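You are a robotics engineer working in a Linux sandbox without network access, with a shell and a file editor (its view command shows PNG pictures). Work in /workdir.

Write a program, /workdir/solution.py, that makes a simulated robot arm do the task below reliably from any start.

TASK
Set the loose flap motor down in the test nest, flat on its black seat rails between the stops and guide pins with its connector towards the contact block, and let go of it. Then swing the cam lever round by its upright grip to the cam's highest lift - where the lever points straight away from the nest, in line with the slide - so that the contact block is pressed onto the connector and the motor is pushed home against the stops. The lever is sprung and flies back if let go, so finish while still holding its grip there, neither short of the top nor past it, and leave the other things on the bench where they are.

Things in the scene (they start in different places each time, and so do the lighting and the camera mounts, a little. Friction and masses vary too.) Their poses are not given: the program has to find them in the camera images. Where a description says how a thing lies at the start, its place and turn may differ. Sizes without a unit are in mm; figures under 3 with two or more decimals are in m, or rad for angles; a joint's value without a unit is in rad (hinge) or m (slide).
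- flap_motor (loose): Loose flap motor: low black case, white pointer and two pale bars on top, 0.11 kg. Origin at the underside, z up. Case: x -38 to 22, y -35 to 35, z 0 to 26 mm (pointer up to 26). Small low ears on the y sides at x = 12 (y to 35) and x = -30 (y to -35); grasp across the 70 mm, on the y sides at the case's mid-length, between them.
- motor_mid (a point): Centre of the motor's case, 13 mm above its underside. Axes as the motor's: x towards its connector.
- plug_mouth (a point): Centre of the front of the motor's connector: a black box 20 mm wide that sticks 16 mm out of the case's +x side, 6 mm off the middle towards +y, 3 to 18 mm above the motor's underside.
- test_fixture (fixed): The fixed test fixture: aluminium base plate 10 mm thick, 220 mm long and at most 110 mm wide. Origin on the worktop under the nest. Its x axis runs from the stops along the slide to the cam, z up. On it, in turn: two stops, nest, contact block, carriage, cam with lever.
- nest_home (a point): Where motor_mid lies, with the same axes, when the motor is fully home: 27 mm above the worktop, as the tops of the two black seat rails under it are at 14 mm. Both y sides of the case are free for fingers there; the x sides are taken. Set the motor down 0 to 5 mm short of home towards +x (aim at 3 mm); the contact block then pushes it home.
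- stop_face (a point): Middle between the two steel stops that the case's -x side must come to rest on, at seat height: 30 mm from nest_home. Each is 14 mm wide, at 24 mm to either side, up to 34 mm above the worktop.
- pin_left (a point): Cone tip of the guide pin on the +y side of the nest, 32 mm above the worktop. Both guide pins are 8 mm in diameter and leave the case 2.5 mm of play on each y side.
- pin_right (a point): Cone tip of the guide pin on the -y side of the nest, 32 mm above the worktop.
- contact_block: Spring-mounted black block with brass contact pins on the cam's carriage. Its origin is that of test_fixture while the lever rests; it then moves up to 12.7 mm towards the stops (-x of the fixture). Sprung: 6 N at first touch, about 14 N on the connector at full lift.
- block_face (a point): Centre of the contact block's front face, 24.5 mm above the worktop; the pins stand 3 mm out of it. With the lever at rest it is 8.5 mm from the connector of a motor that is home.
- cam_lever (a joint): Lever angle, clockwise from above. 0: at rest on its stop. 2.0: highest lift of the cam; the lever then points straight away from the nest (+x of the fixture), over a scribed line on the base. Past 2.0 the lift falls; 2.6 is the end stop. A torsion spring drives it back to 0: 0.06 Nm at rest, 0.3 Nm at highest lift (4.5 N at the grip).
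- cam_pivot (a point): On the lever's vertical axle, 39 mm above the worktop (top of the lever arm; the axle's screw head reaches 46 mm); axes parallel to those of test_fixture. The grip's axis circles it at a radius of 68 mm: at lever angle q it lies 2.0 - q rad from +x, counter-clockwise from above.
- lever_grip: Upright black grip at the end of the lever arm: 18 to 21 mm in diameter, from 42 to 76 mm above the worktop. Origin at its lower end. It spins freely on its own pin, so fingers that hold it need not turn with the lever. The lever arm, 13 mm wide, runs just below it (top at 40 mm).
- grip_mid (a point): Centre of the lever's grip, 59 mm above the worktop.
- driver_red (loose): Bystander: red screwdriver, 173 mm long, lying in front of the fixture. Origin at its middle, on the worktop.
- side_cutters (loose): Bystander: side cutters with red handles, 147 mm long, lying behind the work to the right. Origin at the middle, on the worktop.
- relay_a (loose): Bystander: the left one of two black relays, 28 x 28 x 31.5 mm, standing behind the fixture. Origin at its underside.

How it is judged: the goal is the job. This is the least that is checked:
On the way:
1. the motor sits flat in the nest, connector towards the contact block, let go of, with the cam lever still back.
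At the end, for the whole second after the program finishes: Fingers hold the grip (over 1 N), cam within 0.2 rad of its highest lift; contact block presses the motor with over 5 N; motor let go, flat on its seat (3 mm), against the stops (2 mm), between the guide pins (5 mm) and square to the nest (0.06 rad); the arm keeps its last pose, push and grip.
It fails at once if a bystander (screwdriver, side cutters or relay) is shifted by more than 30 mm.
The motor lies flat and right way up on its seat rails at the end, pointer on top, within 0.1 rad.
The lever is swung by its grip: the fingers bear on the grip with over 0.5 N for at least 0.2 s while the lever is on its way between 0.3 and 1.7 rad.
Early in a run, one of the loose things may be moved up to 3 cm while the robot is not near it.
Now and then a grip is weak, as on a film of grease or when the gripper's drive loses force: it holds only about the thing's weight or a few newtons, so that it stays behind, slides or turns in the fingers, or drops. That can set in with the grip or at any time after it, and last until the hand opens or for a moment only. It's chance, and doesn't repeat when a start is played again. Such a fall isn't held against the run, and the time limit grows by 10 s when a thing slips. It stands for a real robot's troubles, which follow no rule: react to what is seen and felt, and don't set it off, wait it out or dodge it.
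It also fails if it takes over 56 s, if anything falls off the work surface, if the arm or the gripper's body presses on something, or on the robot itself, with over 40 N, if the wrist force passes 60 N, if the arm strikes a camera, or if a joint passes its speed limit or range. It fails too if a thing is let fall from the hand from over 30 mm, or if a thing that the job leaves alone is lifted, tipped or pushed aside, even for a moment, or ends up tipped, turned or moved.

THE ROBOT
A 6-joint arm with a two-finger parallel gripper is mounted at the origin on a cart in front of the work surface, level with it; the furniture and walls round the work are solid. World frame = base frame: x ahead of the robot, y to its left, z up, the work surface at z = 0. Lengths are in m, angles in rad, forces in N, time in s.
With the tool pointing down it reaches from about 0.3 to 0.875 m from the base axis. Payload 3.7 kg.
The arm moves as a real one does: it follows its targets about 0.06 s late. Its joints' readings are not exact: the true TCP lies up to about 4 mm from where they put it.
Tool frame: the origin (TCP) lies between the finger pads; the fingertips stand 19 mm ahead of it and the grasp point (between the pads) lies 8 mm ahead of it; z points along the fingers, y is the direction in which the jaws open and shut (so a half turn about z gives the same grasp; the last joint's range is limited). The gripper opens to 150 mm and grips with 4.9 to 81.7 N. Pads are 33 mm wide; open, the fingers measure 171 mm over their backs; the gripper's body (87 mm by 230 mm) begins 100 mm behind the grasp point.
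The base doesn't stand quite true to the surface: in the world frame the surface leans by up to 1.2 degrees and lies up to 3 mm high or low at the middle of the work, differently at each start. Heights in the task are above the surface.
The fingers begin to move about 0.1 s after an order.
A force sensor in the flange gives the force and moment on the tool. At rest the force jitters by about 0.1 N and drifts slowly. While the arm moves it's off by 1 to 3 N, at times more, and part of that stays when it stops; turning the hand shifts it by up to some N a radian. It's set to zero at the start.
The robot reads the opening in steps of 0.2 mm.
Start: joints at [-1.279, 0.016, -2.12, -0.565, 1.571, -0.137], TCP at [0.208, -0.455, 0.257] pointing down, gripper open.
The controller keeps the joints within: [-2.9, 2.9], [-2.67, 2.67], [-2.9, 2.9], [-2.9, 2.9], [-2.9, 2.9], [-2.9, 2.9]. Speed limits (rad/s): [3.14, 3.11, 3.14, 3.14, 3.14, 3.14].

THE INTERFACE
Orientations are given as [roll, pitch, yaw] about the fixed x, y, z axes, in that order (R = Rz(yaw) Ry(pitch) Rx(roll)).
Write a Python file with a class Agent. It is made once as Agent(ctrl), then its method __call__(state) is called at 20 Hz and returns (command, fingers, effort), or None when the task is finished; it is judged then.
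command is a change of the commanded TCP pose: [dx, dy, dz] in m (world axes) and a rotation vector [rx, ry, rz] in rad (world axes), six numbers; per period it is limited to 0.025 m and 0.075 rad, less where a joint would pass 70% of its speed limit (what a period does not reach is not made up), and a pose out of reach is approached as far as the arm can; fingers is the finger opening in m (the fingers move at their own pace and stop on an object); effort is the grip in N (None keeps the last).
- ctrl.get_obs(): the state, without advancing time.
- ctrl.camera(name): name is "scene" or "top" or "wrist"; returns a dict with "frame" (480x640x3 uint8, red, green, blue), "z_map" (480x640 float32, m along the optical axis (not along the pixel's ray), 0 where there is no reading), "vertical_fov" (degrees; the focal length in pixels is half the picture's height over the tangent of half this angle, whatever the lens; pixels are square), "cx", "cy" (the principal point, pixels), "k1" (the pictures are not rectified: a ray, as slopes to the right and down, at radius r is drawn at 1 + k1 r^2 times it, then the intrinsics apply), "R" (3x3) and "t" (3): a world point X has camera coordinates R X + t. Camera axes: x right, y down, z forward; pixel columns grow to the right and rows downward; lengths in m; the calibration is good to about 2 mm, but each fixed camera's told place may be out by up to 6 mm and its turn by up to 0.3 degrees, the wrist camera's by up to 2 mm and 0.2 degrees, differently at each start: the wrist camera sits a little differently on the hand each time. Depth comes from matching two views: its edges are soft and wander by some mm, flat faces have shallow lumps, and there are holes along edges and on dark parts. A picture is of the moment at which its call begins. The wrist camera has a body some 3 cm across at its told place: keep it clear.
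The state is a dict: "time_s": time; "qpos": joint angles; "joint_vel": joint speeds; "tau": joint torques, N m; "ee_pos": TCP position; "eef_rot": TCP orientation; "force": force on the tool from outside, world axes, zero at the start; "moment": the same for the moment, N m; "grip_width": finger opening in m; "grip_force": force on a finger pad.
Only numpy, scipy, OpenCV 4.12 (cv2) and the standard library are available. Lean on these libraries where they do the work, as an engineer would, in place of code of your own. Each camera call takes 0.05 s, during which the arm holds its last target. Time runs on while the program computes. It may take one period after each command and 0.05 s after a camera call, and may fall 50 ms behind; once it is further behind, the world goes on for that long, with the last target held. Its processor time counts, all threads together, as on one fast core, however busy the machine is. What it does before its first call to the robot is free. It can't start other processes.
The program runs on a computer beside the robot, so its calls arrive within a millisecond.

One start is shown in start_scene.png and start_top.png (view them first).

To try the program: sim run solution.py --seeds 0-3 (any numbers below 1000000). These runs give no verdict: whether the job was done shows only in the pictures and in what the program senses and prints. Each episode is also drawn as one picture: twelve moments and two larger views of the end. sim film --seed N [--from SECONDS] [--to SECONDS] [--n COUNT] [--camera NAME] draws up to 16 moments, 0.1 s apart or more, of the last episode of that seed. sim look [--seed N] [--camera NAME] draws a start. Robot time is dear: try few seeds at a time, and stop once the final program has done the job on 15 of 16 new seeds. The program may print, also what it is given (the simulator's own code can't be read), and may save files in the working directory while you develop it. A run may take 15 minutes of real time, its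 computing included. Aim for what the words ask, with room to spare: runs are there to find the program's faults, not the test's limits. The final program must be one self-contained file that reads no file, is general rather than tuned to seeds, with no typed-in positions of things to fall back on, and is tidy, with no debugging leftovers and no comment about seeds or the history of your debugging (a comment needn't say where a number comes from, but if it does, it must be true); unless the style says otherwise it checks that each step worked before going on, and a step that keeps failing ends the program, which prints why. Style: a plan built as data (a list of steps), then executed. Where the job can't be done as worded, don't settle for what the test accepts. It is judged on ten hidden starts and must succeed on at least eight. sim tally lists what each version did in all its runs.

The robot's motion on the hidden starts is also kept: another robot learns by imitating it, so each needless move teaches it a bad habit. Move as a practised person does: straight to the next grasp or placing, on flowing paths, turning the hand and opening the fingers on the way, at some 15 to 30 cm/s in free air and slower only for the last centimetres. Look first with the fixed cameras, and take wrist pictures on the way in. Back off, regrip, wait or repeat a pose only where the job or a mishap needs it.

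View /workdir/start_scene.png

View /workdir/start_top.png

```bash
cd /workdir; ls -la; sim --help; sim run --help; sim look --help; sim film --help; python3 -V; nproc
```

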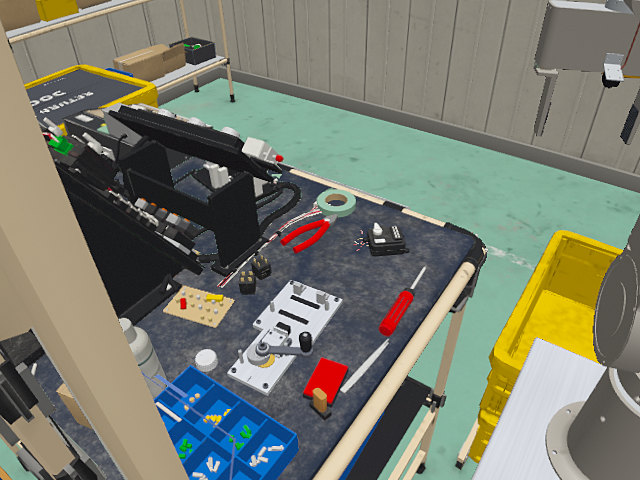

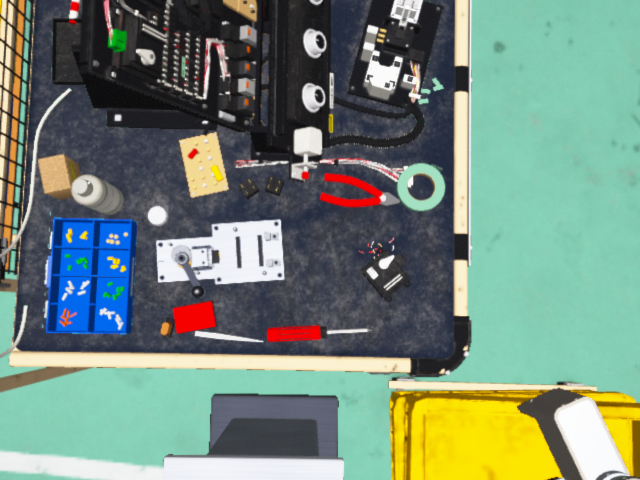

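```text
total 924
drwxr-xr-x  3 agent agent   4096 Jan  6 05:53 .
drwxr-xr-x 23 root  root    4096 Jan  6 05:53 ..
drwxr-xr-x  2 agent agent   4096 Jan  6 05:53 pics
-rw-r--r--  1 agent agent 487793 Jan  1  1970 start_scene.png
-rw-r--r--  1 agent agent 440910 Jan  1  1970 start_top.png
usage: sim [-h] {run,look,film,tally} ...

positional arguments:
  {run,look,film,tally}

options:
  -h, --help            show this help message and exit
usage: sim run [-h] [--seeds SEEDS] [--film] program

positional arguments:
  program

options:
  -h, --help     show this help message and exit
  --seeds SEEDS
  --film
usage: sim look [-h] [--seed SEED] [--camera CAMERA]

options:
  -h, --help       show this help message and exit
  --seed SEED
  --camera CAMERA
usage: sim film [-h] [--seed SEED] [--from START] [--to STOP] [--n N]
                [--camera CAMERA]

options:
  -h, --help       show this help message and exit
  --seed SEED
  --from START
  --to STOP
  --n N
  --camera CAMERA
Python 3.13.15
4
```

```bash
cd /workdir; mkdir -p data; cat > grab.py <<'E'
import numpy as np, pickle, time, os, glob
class Agent:
    def __init__(s, ctrl):
        s.c=ctrl
    def __call__(s, st):
        d={n:s.c.camera(n) for n in ("top","scene","wrist")}
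        d['st']=st
        n=len(glob.glob('/workdir/data/s*.pkl'))
        pickle.dump(d,open(f'/workdir/data/s{n}.pkl','wb'))
        if n==0:
          print(st)
          for k in ("top","scene","wrist"): print(k,{a:b for a,b in d[k].items() if a not in('frame','z_map')})
        return None
E
sim run grab.py --seeds 0-7; ls data pics; sim tally
```

```text
seed 0: ran (1.45 s)
  peaks (forces smoothed over 0.04 s; joint_speed as a share of its limit): {'wrist_N': 0.04, 'joint_speed': 0.0}
seed 1: ran (1.45 s)
  peaks (forces smoothed over 0.04 s; joint_speed as a share of its limit): {'wrist_N': 0.03, 'joint_speed': 0.0}
seed 2: ran (1.45 s)
  peaks (forces smoothed over 0.04 s; joint_speed as a share of its limit): {'wrist_N': 0.02, 'joint_speed': 0.0}
seed 3: ran (1.71 s, 0.26 s of it while the program computed)
  peaks (forces smoothed over 0.04 s; joint_speed as a share of its limit): {'wrist_N': 0.04, 'joint_speed': 0.0}
  printed:
    {'time_s': 0.0, 'qpos': array([-1.27878429,  0.01618408, -2.1204686 , -0.56427567,  1.57083591,
           -0.13680011]), 'joint_vel': array([-0.00143562, -0.00056033,  0.00049197,  0.00194209, -0.00054432,
           -0.0015631 ]), 'tau': array([-3.49820575e-01, -2.11563054e+01,  1.67262180e+01, -4.75283034e+00,
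           -2.88165777e-02, -1.99467958e-03]), 'ee_pos': array([ 0.20777414, -0.45421112,  0.25686893]), 'eef_rot': array([-3.14133788e+00,  1.56051720e-03, -1.14198401e+00]), 'force': array([0., 0., 0.]), 'moment': array([-0.00924952,  0.00144873,  0.00705114]), 'grip_force': 0.0, 'grip_width': 0.149947}
    top {'vertical_fov': 35.196118972913936, 'cx': 324.3356694837035, 'cy': 224.0826021330015, 'k1': 0.08354673649461254, 'R': array([[-0.01235598, -0.99987794, -0.00956256],
           [-0.99471637,  0.01326579, -0.10180057],
           [ 0.101915  ,  0.00825419, -0.99475887]]), 't': array([-0.09692392,  0.54191072,  1.34134209])}
    scene {'vertical_fov': 52.33329549344409, 'cx': 319.2057235046214, 'cy': 244.55196847908888, 'k1': -0.0816535459655053, 'R': array([[-0.82566508, -0.56415812, -0.00167278],
           [-0.35542289,  0.52247188, -0.77504691],
           [ 0.43812298, -0.63933462, -0.63190149]]), 't': array([0.39368813, 0.29799525, 0.65606819])}
    wrist {'vertical_fov': 59.18585743932523, 'cx': 317.04503990867477, 'cy': 239.55259396491732, 'k1': -0.08633882159212825, 'R': array([[-9.09324336e-01, -4.16087988e-01, -1.92523468e-04],
           [-4.01904157e-01,  8.78206830e-01,  2.59279411e-01],
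           [-1.07713973e-01,  2.35846455e-01, -9.65802335e-01]]), 't': array([0.02140131, 0.44953595, 0.58055157])}
seed 4: ran (1.45 s)
  peaks (forces smoothed over 0.04 s; joint_speed as a share of its limit): {'wrist_N': 0.03, 'joint_speed': 0.0}
seed 5: ran (1.76 s, 0.31 s of it while the program computed)
  peaks (forces smoothed over 0.04 s; joint_speed as a share of its limit): {'wrist_N': 0.02, 'joint_speed': 0.0}
seed 6: ran (1.61 s, 0.16 s of it while the program computed)
  peaks (forces smoothed over 0.04 s; joint_speed as a share of its limit): {'wrist_N': 0.02, 'joint_speed': 0.0}
seed 7: ran (1.45 s)
  peaks (forces smoothed over 0.04 s; joint_speed as a share of its limit): {'wrist_N': 0.02, 'joint_speed': 0.0}
8 run
data:
s0.pkl
s1.pkl
s2.pkl
s3.pkl
s4.pkl
s5.pkl
s6.pkl
s7.pkl

pics:
version 1, grab.py: 8 runs, on seeds 0-7; peak wrist force 0 N, highest fall 0 mm, largest shift of a thing to be left alone 0 mm
The program as it stands hasn't run.
```

```bash
cd /workdir; cat > lib0.py <<'E'
import numpy as np, cv2, pickle
def proj(c,X):
    P=X@c['R'].T+c['t']; f=240/np.tan(np.radians(c['vertical_fov'])/2)
    xy=P[...,:2]/P[...,2:]; r2=(xy**2).sum(-1,keepdims=True)
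    return xy*(1+c['k1']*r2)*f+[c['cx'],c['cy']]
def cloud(c):
    f=240/np.tan(np.radians(c['vertical_fov'])/2)
    u,v=np.meshgrid(np.arange(640),np.arange(480))
    d=np.stack([(u-c['cx'])/f,(v-c['cy'])/f],-1); xy=d.copy()
    for _ in range(6): xy=d/(1+c['k1']*(xy**2).sum(-1,keepdims=True))
    z=c['z_map'][...,None]
    P=np.concatenate([xy*z,z],-1)
    X=(P-c['t'])@c['R']; X[c['z_map']==0]=np.nan
    return X
def ortho(c,x0,x1,y0,y1,z,res,img=None):
    xs=np.arange(x1,x0,-res); ys=np.arange(y1,y0,-res)
    X=np.stack(list(np.meshgrid(xs,ys,indexing='ij'))+[np.full((len(xs),len(ys)),z)],-1)
    uv=proj(c,X).astype(np.float32)
    return cv2.remap(c['frame'] if img is None else img,uv[...,0],uv[...,1],cv2.INTER_CUBIC if img is None else cv2.INTER_NEAREST)
E
python3 -c "
from lib0 import *
a=[];b=[];h=[]
for i in range(8):
    d=pickle.load(open(f'data/s{i}.pkl','rb'))
    a.append(ortho(d['top'],.33,.68,-.38,.25,.01,.0008))
    b.append(ortho(d['scene'],.33,.68,-.38,.25,.01,.0008))
    Z=cloud(d['top'])[...,2].astype(np.float32)
    z=ortho(d['top'],.33,.68,-.38,.25,.01,.0008,Z)
    im=cv2.applyColorMap(np.uint8(np.clip((np.nan_to_num(z)+.015)/.08,0,1)*255),cv2.COLORMAP_JET); im[np.isnan(z)]=0
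    h.append(im[...,::-1])
    print(-d['top']['R'].T@d['top']['t'],-d['scene']['R'].T@d['scene']['t'],-d['wrist']['R'].T@d['wrist']['t'])
for n,l in (('a',a),('b',b),('h',h)):
    cv2.imwrite(f'pics/{n}.png',np.vstack([np.hstack(l[i:i+2]) for i in range(0,8,2)])[...,::-1])
cv2.imwrite('pics/w.png',d['wrist']['frame'][...,::-1])
"
```

View /workdir/pics/a.png

View /workdir/pics/h.png

View /workdir/pics/w.png

```text
[ 0.40114699 -0.11517264  1.38855192] [0.14353032 0.48585532 0.64618931] [ 0.26266461 -0.52280175  0.44414677]
[ 0.40859597 -0.12613666  1.39744847] [0.14456841 0.46887426 0.65480376] [ 0.26274501 -0.52306882  0.4443919 ]
[ 0.4279445  -0.10385038  1.3771034 ] [0.1517518  0.4710237  0.64945494] [ 0.26266183 -0.5228094   0.44411931]
[ 0.4499418  -0.09771074  1.37144663] [0.17838906 0.49730797 0.64823857] [ 0.2626581  -0.52281126  0.44412362]
[ 0.44520102 -0.09518678  1.37055687] [0.17023179 0.50341112 0.66954602] [ 0.26271655 -0.52300483  0.44459387]
[ 0.43032263 -0.12323642  1.39910238] [0.1787034  0.50440085 0.67606107] [ 0.26273825 -0.52307498  0.44439706]
[ 0.40303853 -0.12446149  1.39680806] [0.15677743 0.49512442 0.65237139] [ 0.26266309 -0.52279968  0.44414178]
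[ 0.41516735 -0.11116293  1.36571637] [0.13231172 0.47439998 0.64553914] [ 0.26268375 -0.52286758  0.44390702]
```

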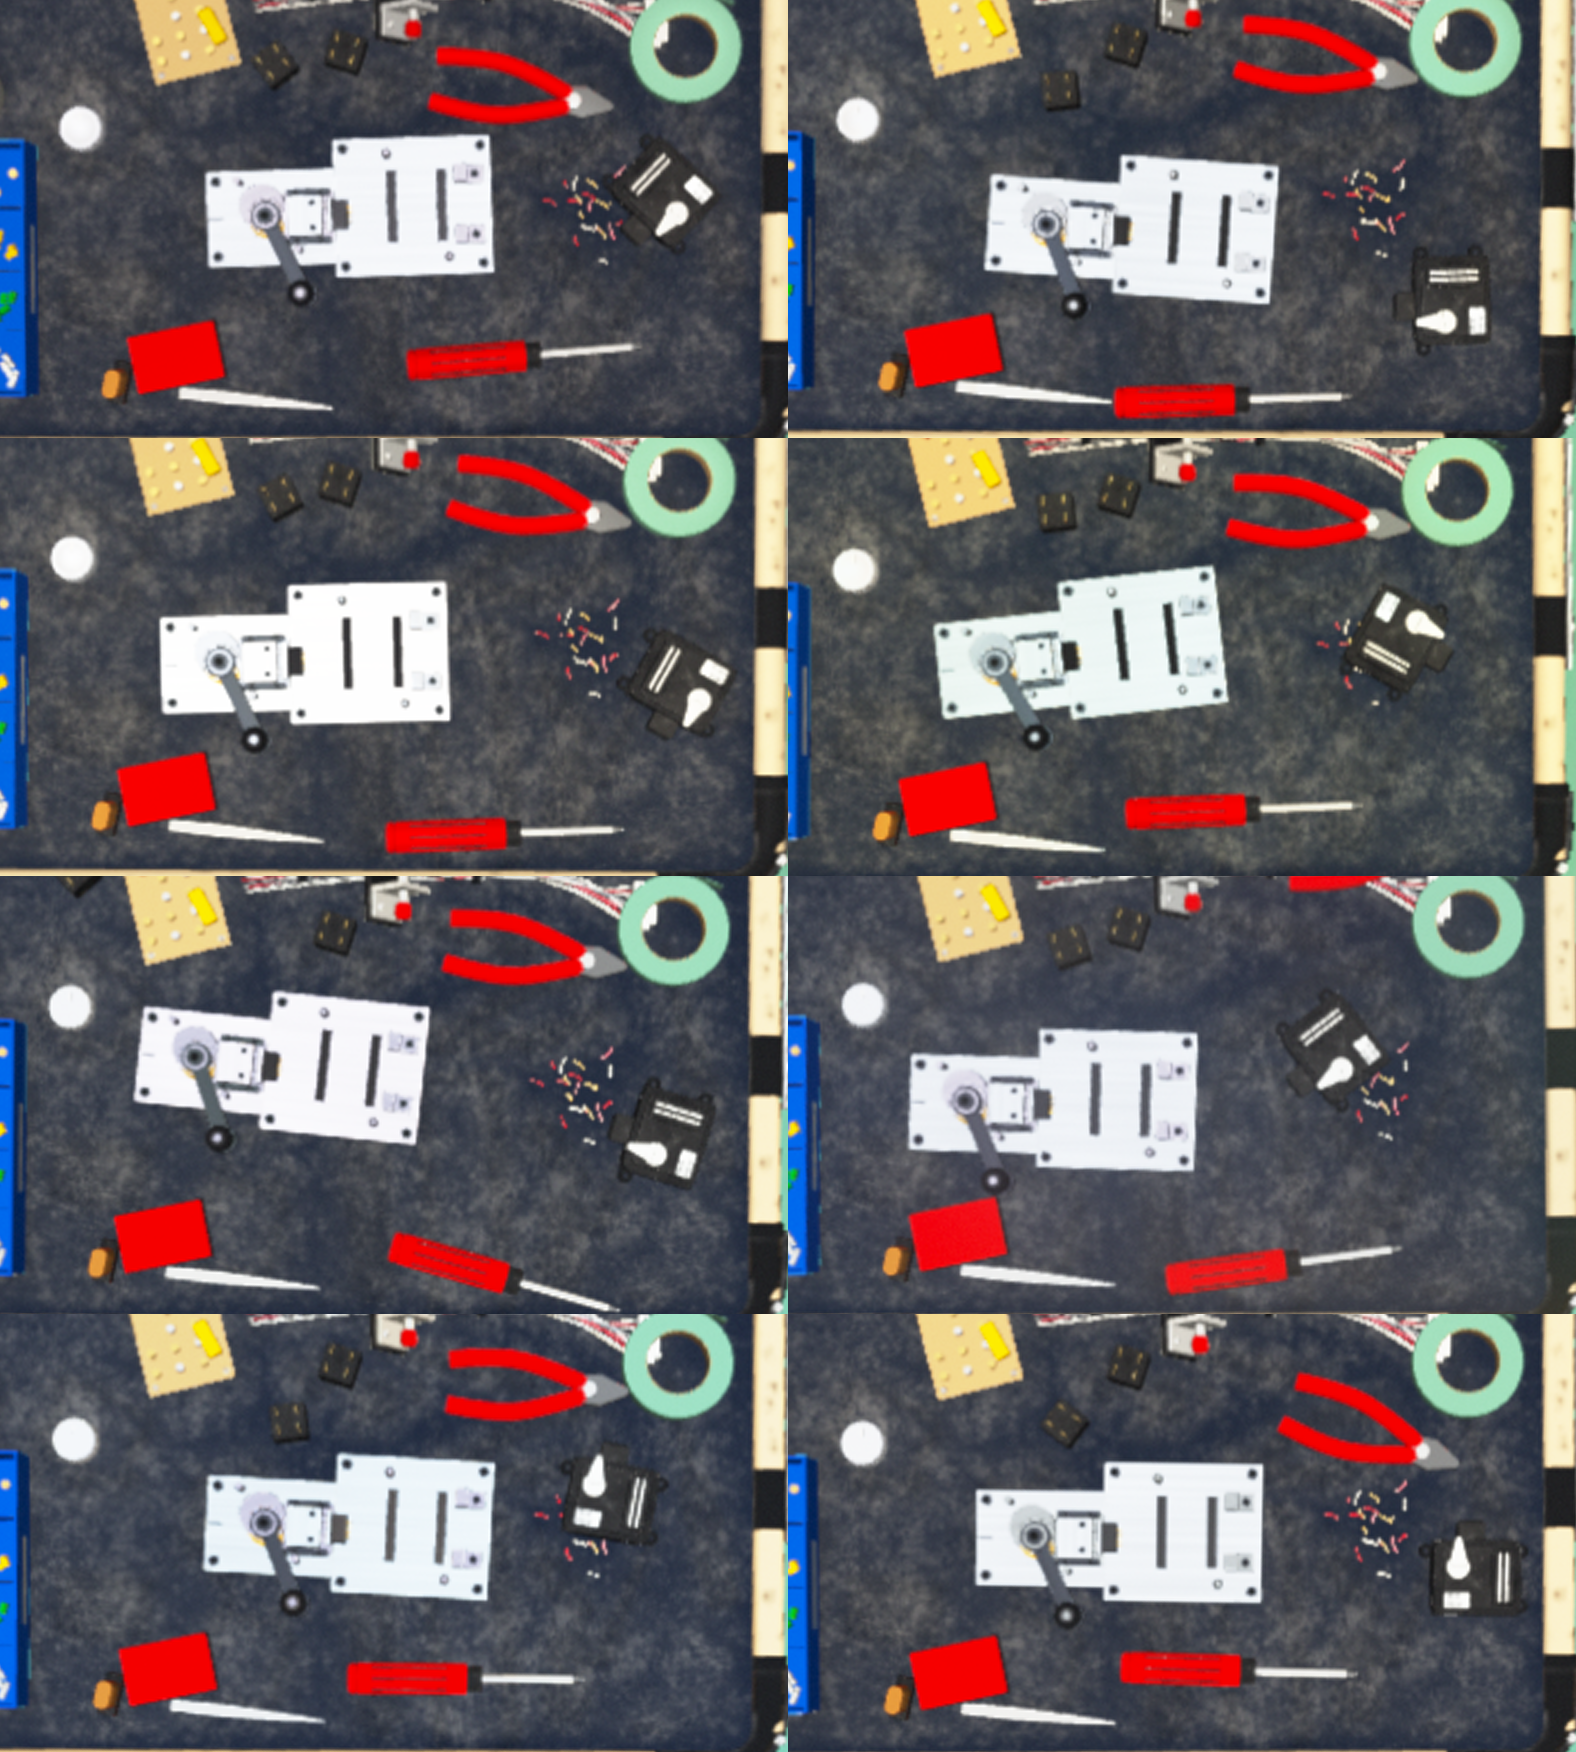

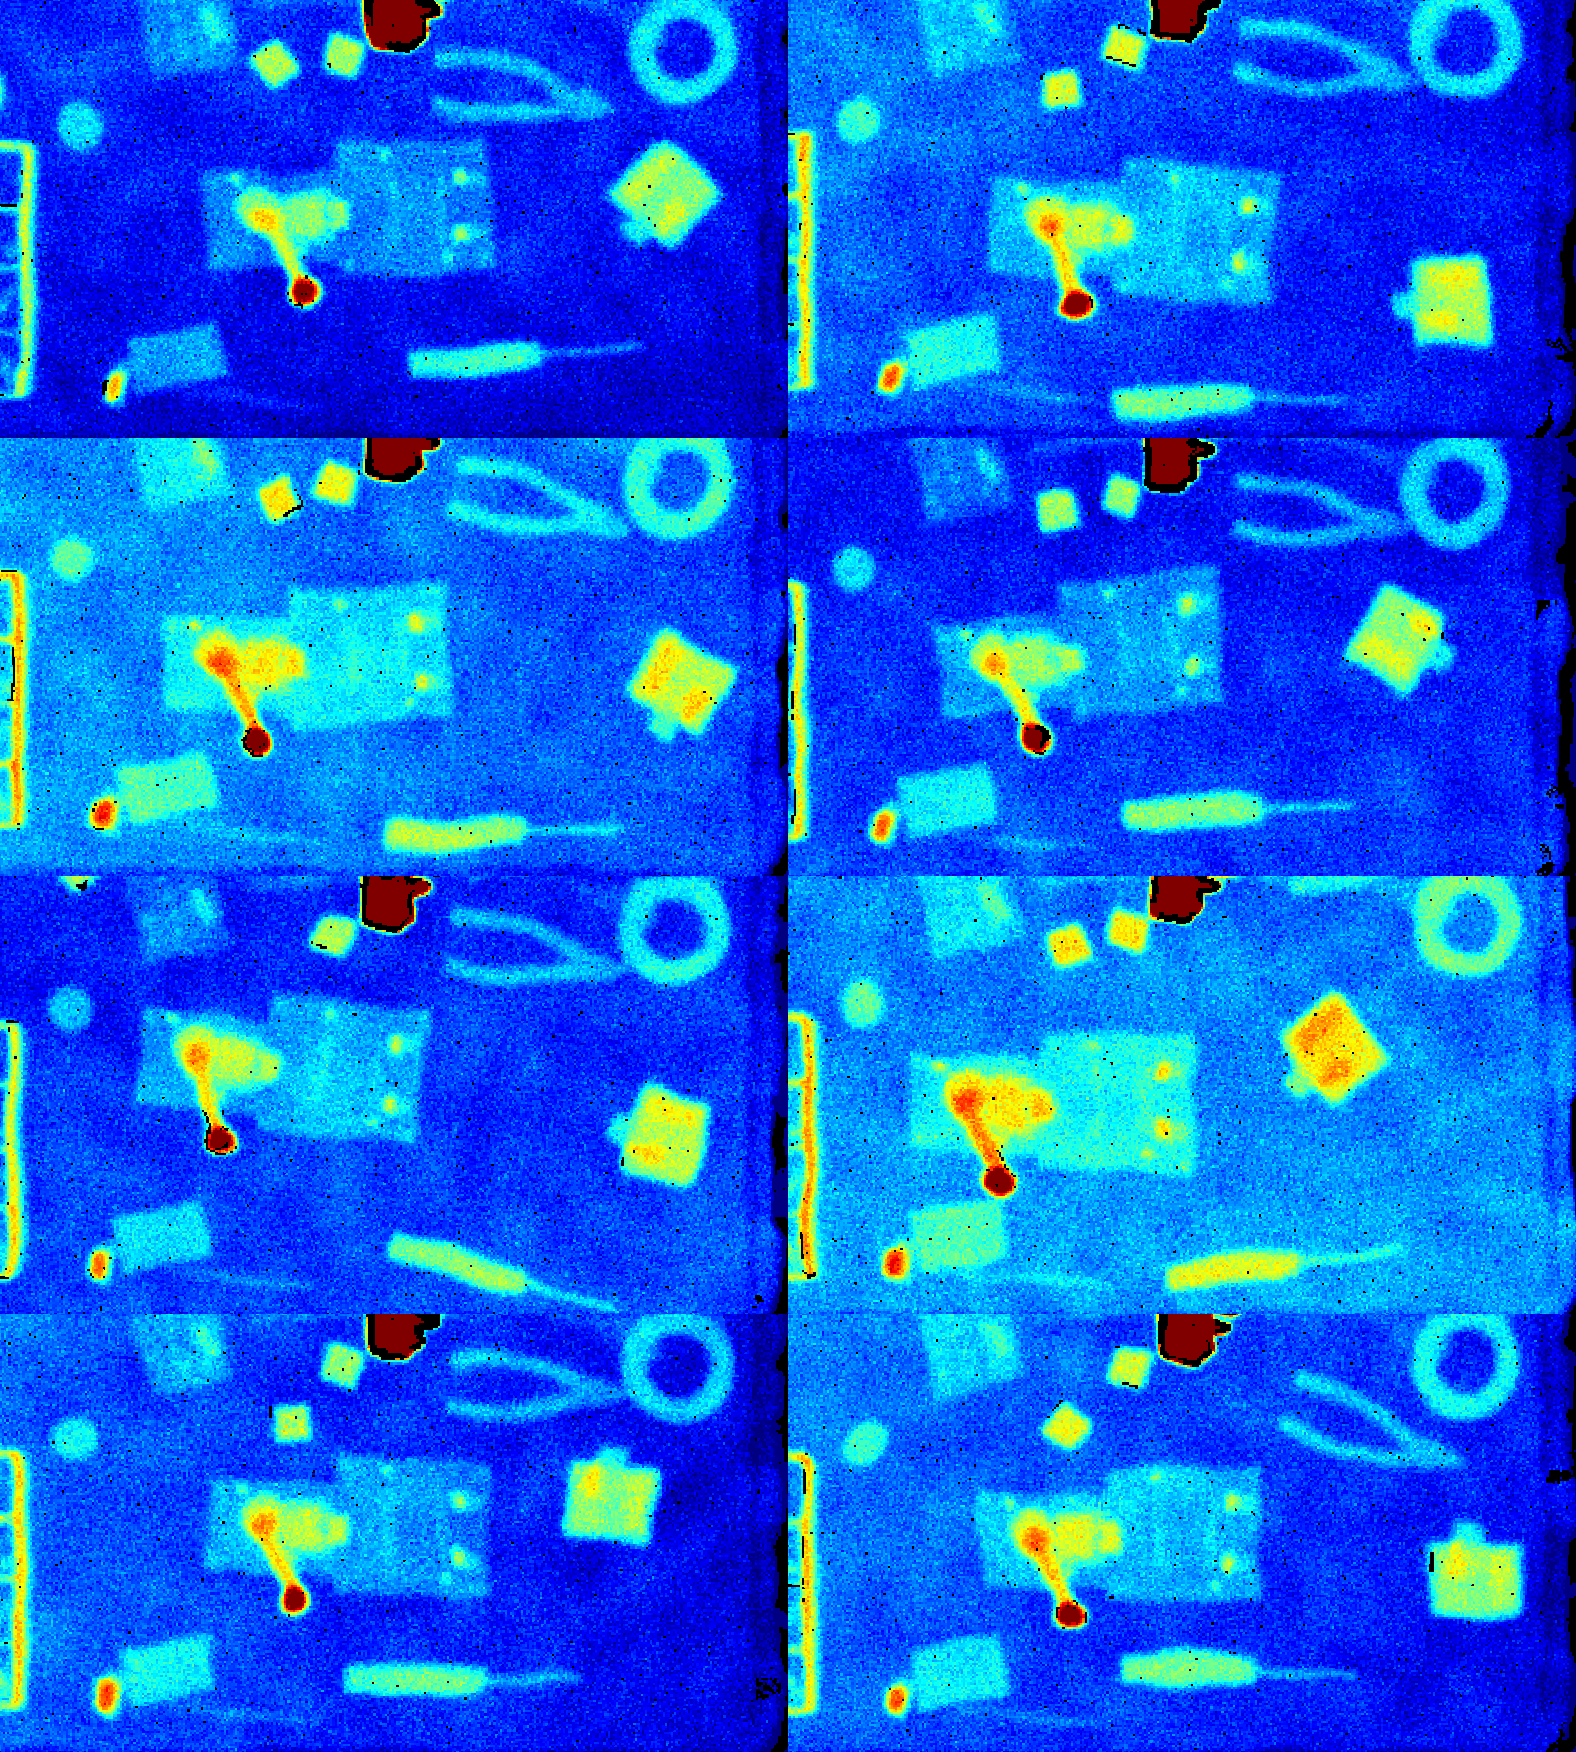

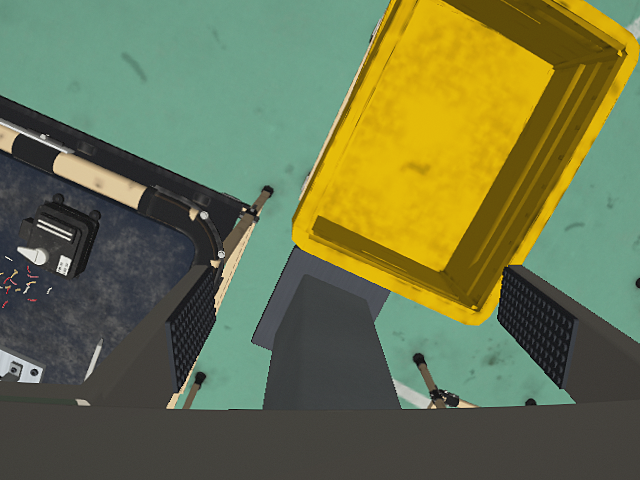

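```bash
cd /workdir; python3 -c "
from lib0 import *
np.set_printoptions(linewidth=250)
for i in (0,4):
  d=pickle.load(open(f'data/s{i}.pkl','rb'))
  X=np.vstack([cloud(d[k]).reshape(-1,3) for k in ('top','scene')]); X=X[~np.isnan(X[:,0])]
  ys=np.arange(.36,-.42,-.02)
  print('     '+' '.join('%3d'%round(y*100) for y in ys))
  for x in np.arange(.8,.28,-.02):
    r=[]
    for y in ys:
        m=(abs(X[:,0]-x)<.01)&(abs(X[:,1]-y)<.01)
        r.append(max(-99,np.percentile(X[m,2],97)*1000) if m.sum()>3 else -99)
    print('%.2f '%x+' '.join('%3d'%v for v in r))
"
```

```text
      36  34  32  30  28  26  24  22  20  18  16  14  12  10   8   6   4   2   0  -2  -4  -6  -8 -10 -12 -14 -16 -18 -20 -22 -24 -26 -28 -30 -32 -34 -36 -38 -40
0.80  18  11  54 -99 -99 -99 336 342 348 343 335 323 222 188 152 117 113 151 149 264 268 266 258 234 206 114  15  14  67  71  40  26  25  13   7   6   3   0 -18
0.78   8   8  21 127 177 304 334 343 347 350 335 325 217 187 152 113 111 152 151 264 269 268 258 236 205  23   7  25  14  15  16  26  25  20   6   5   3   0 -14
0.76   9   6  10  14  13 233 334 343 326 336 340 334 212 180 148 112 111 136 152 264 269 268 258 251 217  32  11   7   5   6   6   5  22  20   5   4   2  -1 -13
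0.74  17  13  34   5   9  12 329 341 321 324 302 222 181 146 103  90  49 149 151 264 269 266 257 257 231  41  19  19  16  13  17  20  19  14   5   4   2   0 -17
0.72  27   5  28   5   5   5   5   4   4   5 211  13  16  14  11   5   5 152 169 264 270 266 256 250 207  23  20  21  20  19  18  19   7   5   4   3   3   0 -14
0.70   6   5  38   6   6   4   4   5   4 230  12  23  25  14  11   5   5 174 176 263 268 263 253 235 205  11   9   8   5   4   4   4   7  10   7   5   2  -1 -15
0.68  79  79   5   4   5   3   1   1   1   6   5  20  15  15  15   7   9  15  14 265 270 262 251 248 201  11   8   7   8   8   7  17  20  20  19   8   3  -1 -99
0.66  86  86  67   6   4   3   3   3  12   3   5  11  14  20  20  10   5  15  12 265 260 244 251 249   4   4   5   4   4   3  16  20  18  19  19  14   1  -2 -14
0.64  87  89  82  90  31  14   2  12   7   5   5  12  13  13  17  16  36  31  34  36  82 236 243 209  14  15  14   9   4   2  18  20  13   9  19  17   1  -1 -17
0.62  87  92 100 146 162 139  47  21   5   5   5   8   9   8   7  29  36  34  30  33  27 236 241 221   6  13  14  14  11   6  11  21  19  19  19  15   1  -2 -19
0.60  85  80 106 156 169 161  86  10  15  15   4   3   2   1   2   3   3   3   3   3   3 176  12  15  14  13  14  14  14  13  10  17  20  19  14   1   0  -2 -15
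0.58  90   6  41 124 147 133  36  24  18  17   6   4   2   1   1   2   3   3   3   6   8   9   8   8  13  13  14  12  10  11   3   5   7   7   3   2   1  -4 -18
0.56  36  32  35  31  24  43  43  39  15  15   2   3   2   2   1   2   6   3   8  14  13  23  11  11  19  11   1   1   1   4  10  32  31  21   9   2  -1  -2 -24
0.54  45  11  15  29  19  37  43  41   2   2   3   2   2   8  12  27  24  18  16  14  13  14  11  30  27  12   1   1   1   2  33  36  33  29  22   0  -1  -1 -13
0.52  41  18  17  31  40  35  39  40   0   1   2   2   2   7  11  30  42  32  31  31  17  14  12  13  11   9   0   1   2   2  31  33  35  32  26   2  -1  -2 -14
0.50  45   5  13  32  55  15  38  38   1   1   1   1   1   6  10  36  44  37  31  31  12  12  10  23  29  13   1   2   1   0  19  35  38  31   6   1  -2  -4 -99
0.48  63 129 153  59  27  28  40  40   3   1   1   0   1   5  11  11  38  38  24  26  19  12  10  23  27  13   3   2   0   0   6  12  20  10  -1   0  -2  -7 -99
0.46  65 135 166  37  41  36  37  42   1   0   0   0   0   0   8   7   4  42  67  42  13   8   8   9  10   9   2   1   0   0   0   0  -1   0  -1  -1   0  -6 -99
0.44  45  77 177  36  46  16  38  39   1   0   0   0   0   0   0   0   0  73  70  10   0   0   0  -1  -1  -1   0   0   0   0  -1  -1   0   0   0  -1  -2  -6 -26
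0.42  44 258  36  43  35  35  39  40   1   0   0  12  13  12  10   0   0   0   0   0   0   0  -1  -1   0   0   2   0   0   0   0   0   0   0   0  -1  -2  -5 -23
0.40  41 265  59  55  15  12  40  39   0   0  15  18  14  13  13  -1  -1  -2  -1   0  -1  15  21  22  23  23  23  18   8   8   7   4  -1  -1  -2  -2  -2  -4 -19
0.38  45  11 132  34  25  26  39  37   0   1  45  31  12  12  12  -1  -1  -2  -1  -2  -2  14  21  21  21  22  18   7  -2  -2  -2  -3  -3  -2  -3  -2  -4  -4 -17
0.36 504  18  21  40  38  37  40  23  -1   7  43   9   0   1   2   4   4   3   1  -3  -3  -2  -1  -2  -2  -3  -2  -2  -3  -3  -3  -4  -4  -3  -3  -3  -5  -7 -19
0.34   0   0  -4  -1   0  -1  -1   0  -2  -2  -3  -2  -3  -2  -1  -1  -1  -2  -3  -4  -4  -2  -2  -3  -4  -3  -2  -4  -4  -3  -4  -4  -4  -4  -4  -3  -5  -6 -37
0.32  -8  -4  -4  -6  -5  -7  -7  -5  -5  -6  -5  -6  -6  -5  -7  -6  -6  -6  -6  -6  -6  -7  -8  -7  -7  -7  -7  -7  -8  -7  -8  -8  -7  -5  -6  -4  -8 389 463
0.30  -8  -7  -6  -8 -12 -14  -9  -9  -8 -10 -10  -9 -10 -10  -9  -9 -11 -10 -11  -9  -9 -10 -12 -11  -9 -11  -9  -9 -10 -13 -11 -13 -12 -11 -10 -12 -19 462 466
      36  34  32  30  28  26  24  22  20  18  16  14  12  10   8   6   4   2   0  -2  -4  -6  -8 -10 -12 -14 -16 -18 -20 -22 -24 -26 -28 -30 -32 -34 -36 -38 -40
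0.80  28   9  53 189 285 310 340 335 342 338 325 296 199 161 103 104 105 148 147 262 266 260 248 221 184  10   7   3  64  67  21  22  18  18   5   4   1  -1 -99
0.78  28   4  48 130 261 314 335 334 341 337 335 316 199 162 103 105 116 142 148 261 267 258 244 219 188   6  10   9  70  11  15  24  23  16   4   3   2   1  -8
0.76  35   8   2  29 265 324 333 333 321 324 325 305 200 164 102 108 107 138 149 262 267 259 248 245 189   1   7  28   4   5  13  11  21  17   6   6   4   0  -9
0.74  16   8   8  18   7 343 333 332 310 267 271 204 170 128  96  95  92 145 149 263 268 260 256 248 188  20  16  13  12  13  14  20  22  12   6   6   4   1  -9
0.72  26  22  21   4   7   0   1   0   0   0   1   7  10   8  87   3  23 156 164 265 270 263 252 239 185  19  18  19  20  22  23  24  13   6   5   6   5   3  -6
0.70  45  49  35   6  10   1   0   0  24  28   5  19  15  13  10   4   3 173 176 264 270 257 244 231 184   8   8   7   6   5   6   6   5   5   7   7   6   4 -11
0.68  70  73  47  13  11   1   2   1  28  32   4  14  11  15  12   7  10  15  15 264 271 247 251 237 165  14  11  11  10  10  10  17  21  22  21  16   5   1  -7
0.66  85  84  45  25   0   1   2   2   6  16   0   7  17  21  21   6   5   5   4 264 254 246 252 237  13  13  12   8   6   9  14  23  22  21  22  17   8   2  -8
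0.64  87  84  74  86  76   1   0   1   3   3   1  24  15  17  20   7   5   5  28  37  34 241 246 216  18  18  17  17  15  11  21  24  18   7  22  22   7   1 -10
0.62  86  86 121 159 164 132   1   2   2   2   8  10  13  11  10   6   4   5  33  36  20 237 238   7  17  14   8  13  16  18  18  23  20  21  24  19   5   2  -8
0.60  85  84 118 166 166 134   1   0   5  99   7   6   5   5   6   6   6   7   6   6   6   5   5  12  18  17  17  17  16  18  17  20  23  24  22   7   6   2  -7
0.58  26  34  64 138 137 121   0   5  15  21   6   8  14  18  12   7   8  17  17  28  16  14  14  12   6   7   7   7   7   7   7   7   8   8   8   8   5   2  -6
0.56  47  48  25  31  29  29  34   3  25  19   5  12  18  34  33  26  23  17  18  22  17  33  29  16   8   8   7   6   7   7   7   8   9   9   9   7   5   2 -11
0.54  48  73  14  30  11  12  34  15  10   6   7  14  16  48  51  37  36  35  21  19  17  38  31  13   7   7   6   7   8   9   9   8   8   8   8   7   6   3  -7
0.52  49  21  21  31  21  18  49  48   8   7   8  16  17  45  48  37  38  36  19  19  20  20  21  13   7   7   9   9   8   9   9  12  22  23  17  12   8   4 -10
0.50  50  11  18  31   9  53  42  46   7   7   7  18  17  17  45  41  35  29  20  19  20  38  31  11   6   7   8   9   9   9   8  37  44  42  30   9   9   3 -11
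0.48  62 158 165  30   7  33  44  45   8   7   8   8   7   8  69  76  55  28  16  16  23  29  19  11   8   8   8   9   9   8  26  40  42  42  32  17   6  -2 -99
0.46  63 159 160  34  52  40  45  46  10   7   7   8   7   7  77  80  20   7   6   8  10  11  15   8   9   8   8   8   9   9  30  47  46  40  30  12   6  -1 -99
0.44  40 144  14  43  43  25  46  48   9   7   7   7   8   8   7   8   8   8   9   9   9   7   7   9   9   9  10   9   9  10  15  34  38  38  21  11   6  -3 -25
0.42  35  19  43  46  46  43  47  47  10   7   8  13  19  20  17   8   8   7   9   8   8   8   8   9  11  11  10   9   9   9   8   8   8   8   9   9   6   0 -46
0.40  45  15  65  71  38  31  47  50  10   8  21  24  23  23  22   8   8   7   8   8   9  17  25  17  13  12  11  10   9  11  11  10   9  10   9   9   8   4 -11
0.38  39  96 130  43  30  27  48  48   8  25  55  36  23  22  21  10   8   8   9  10   9  29  34  35  33  34  20  12   9  11  11  12  11  11  10   9   7   1 -16
0.36  39  26  21  49  49  49  51  35   8  19  55  23  20  12  12  14  15  16  13   9   9  10  25  32  33  35  33  21  16  11  12  12  12  11  12  11   9   2 -17
0.34   6   5   5   3   5   8  10   9   9   9   9  10   9  10   9   8   9   9   9  10  11  11  10   9   9  11  20  14  20  21  22  14  11  11  12  13  10   0 -99
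0.32   1   0   0   1   1   6   8   7   8   6   6   7   7   5   6   7   8   8   8   6   7   6   6   6   6   6   7   8   7   7   7   8   9   9  10  10   8  -7 460
0.30   0  -3  -2  -1  -1  -1   4   4   4   5   5   5   6   4   5   5   6   6   5   5   4   5   6   5   4   4   4   5   5   3   5   5   5   6   8   4 -12 463 467
```

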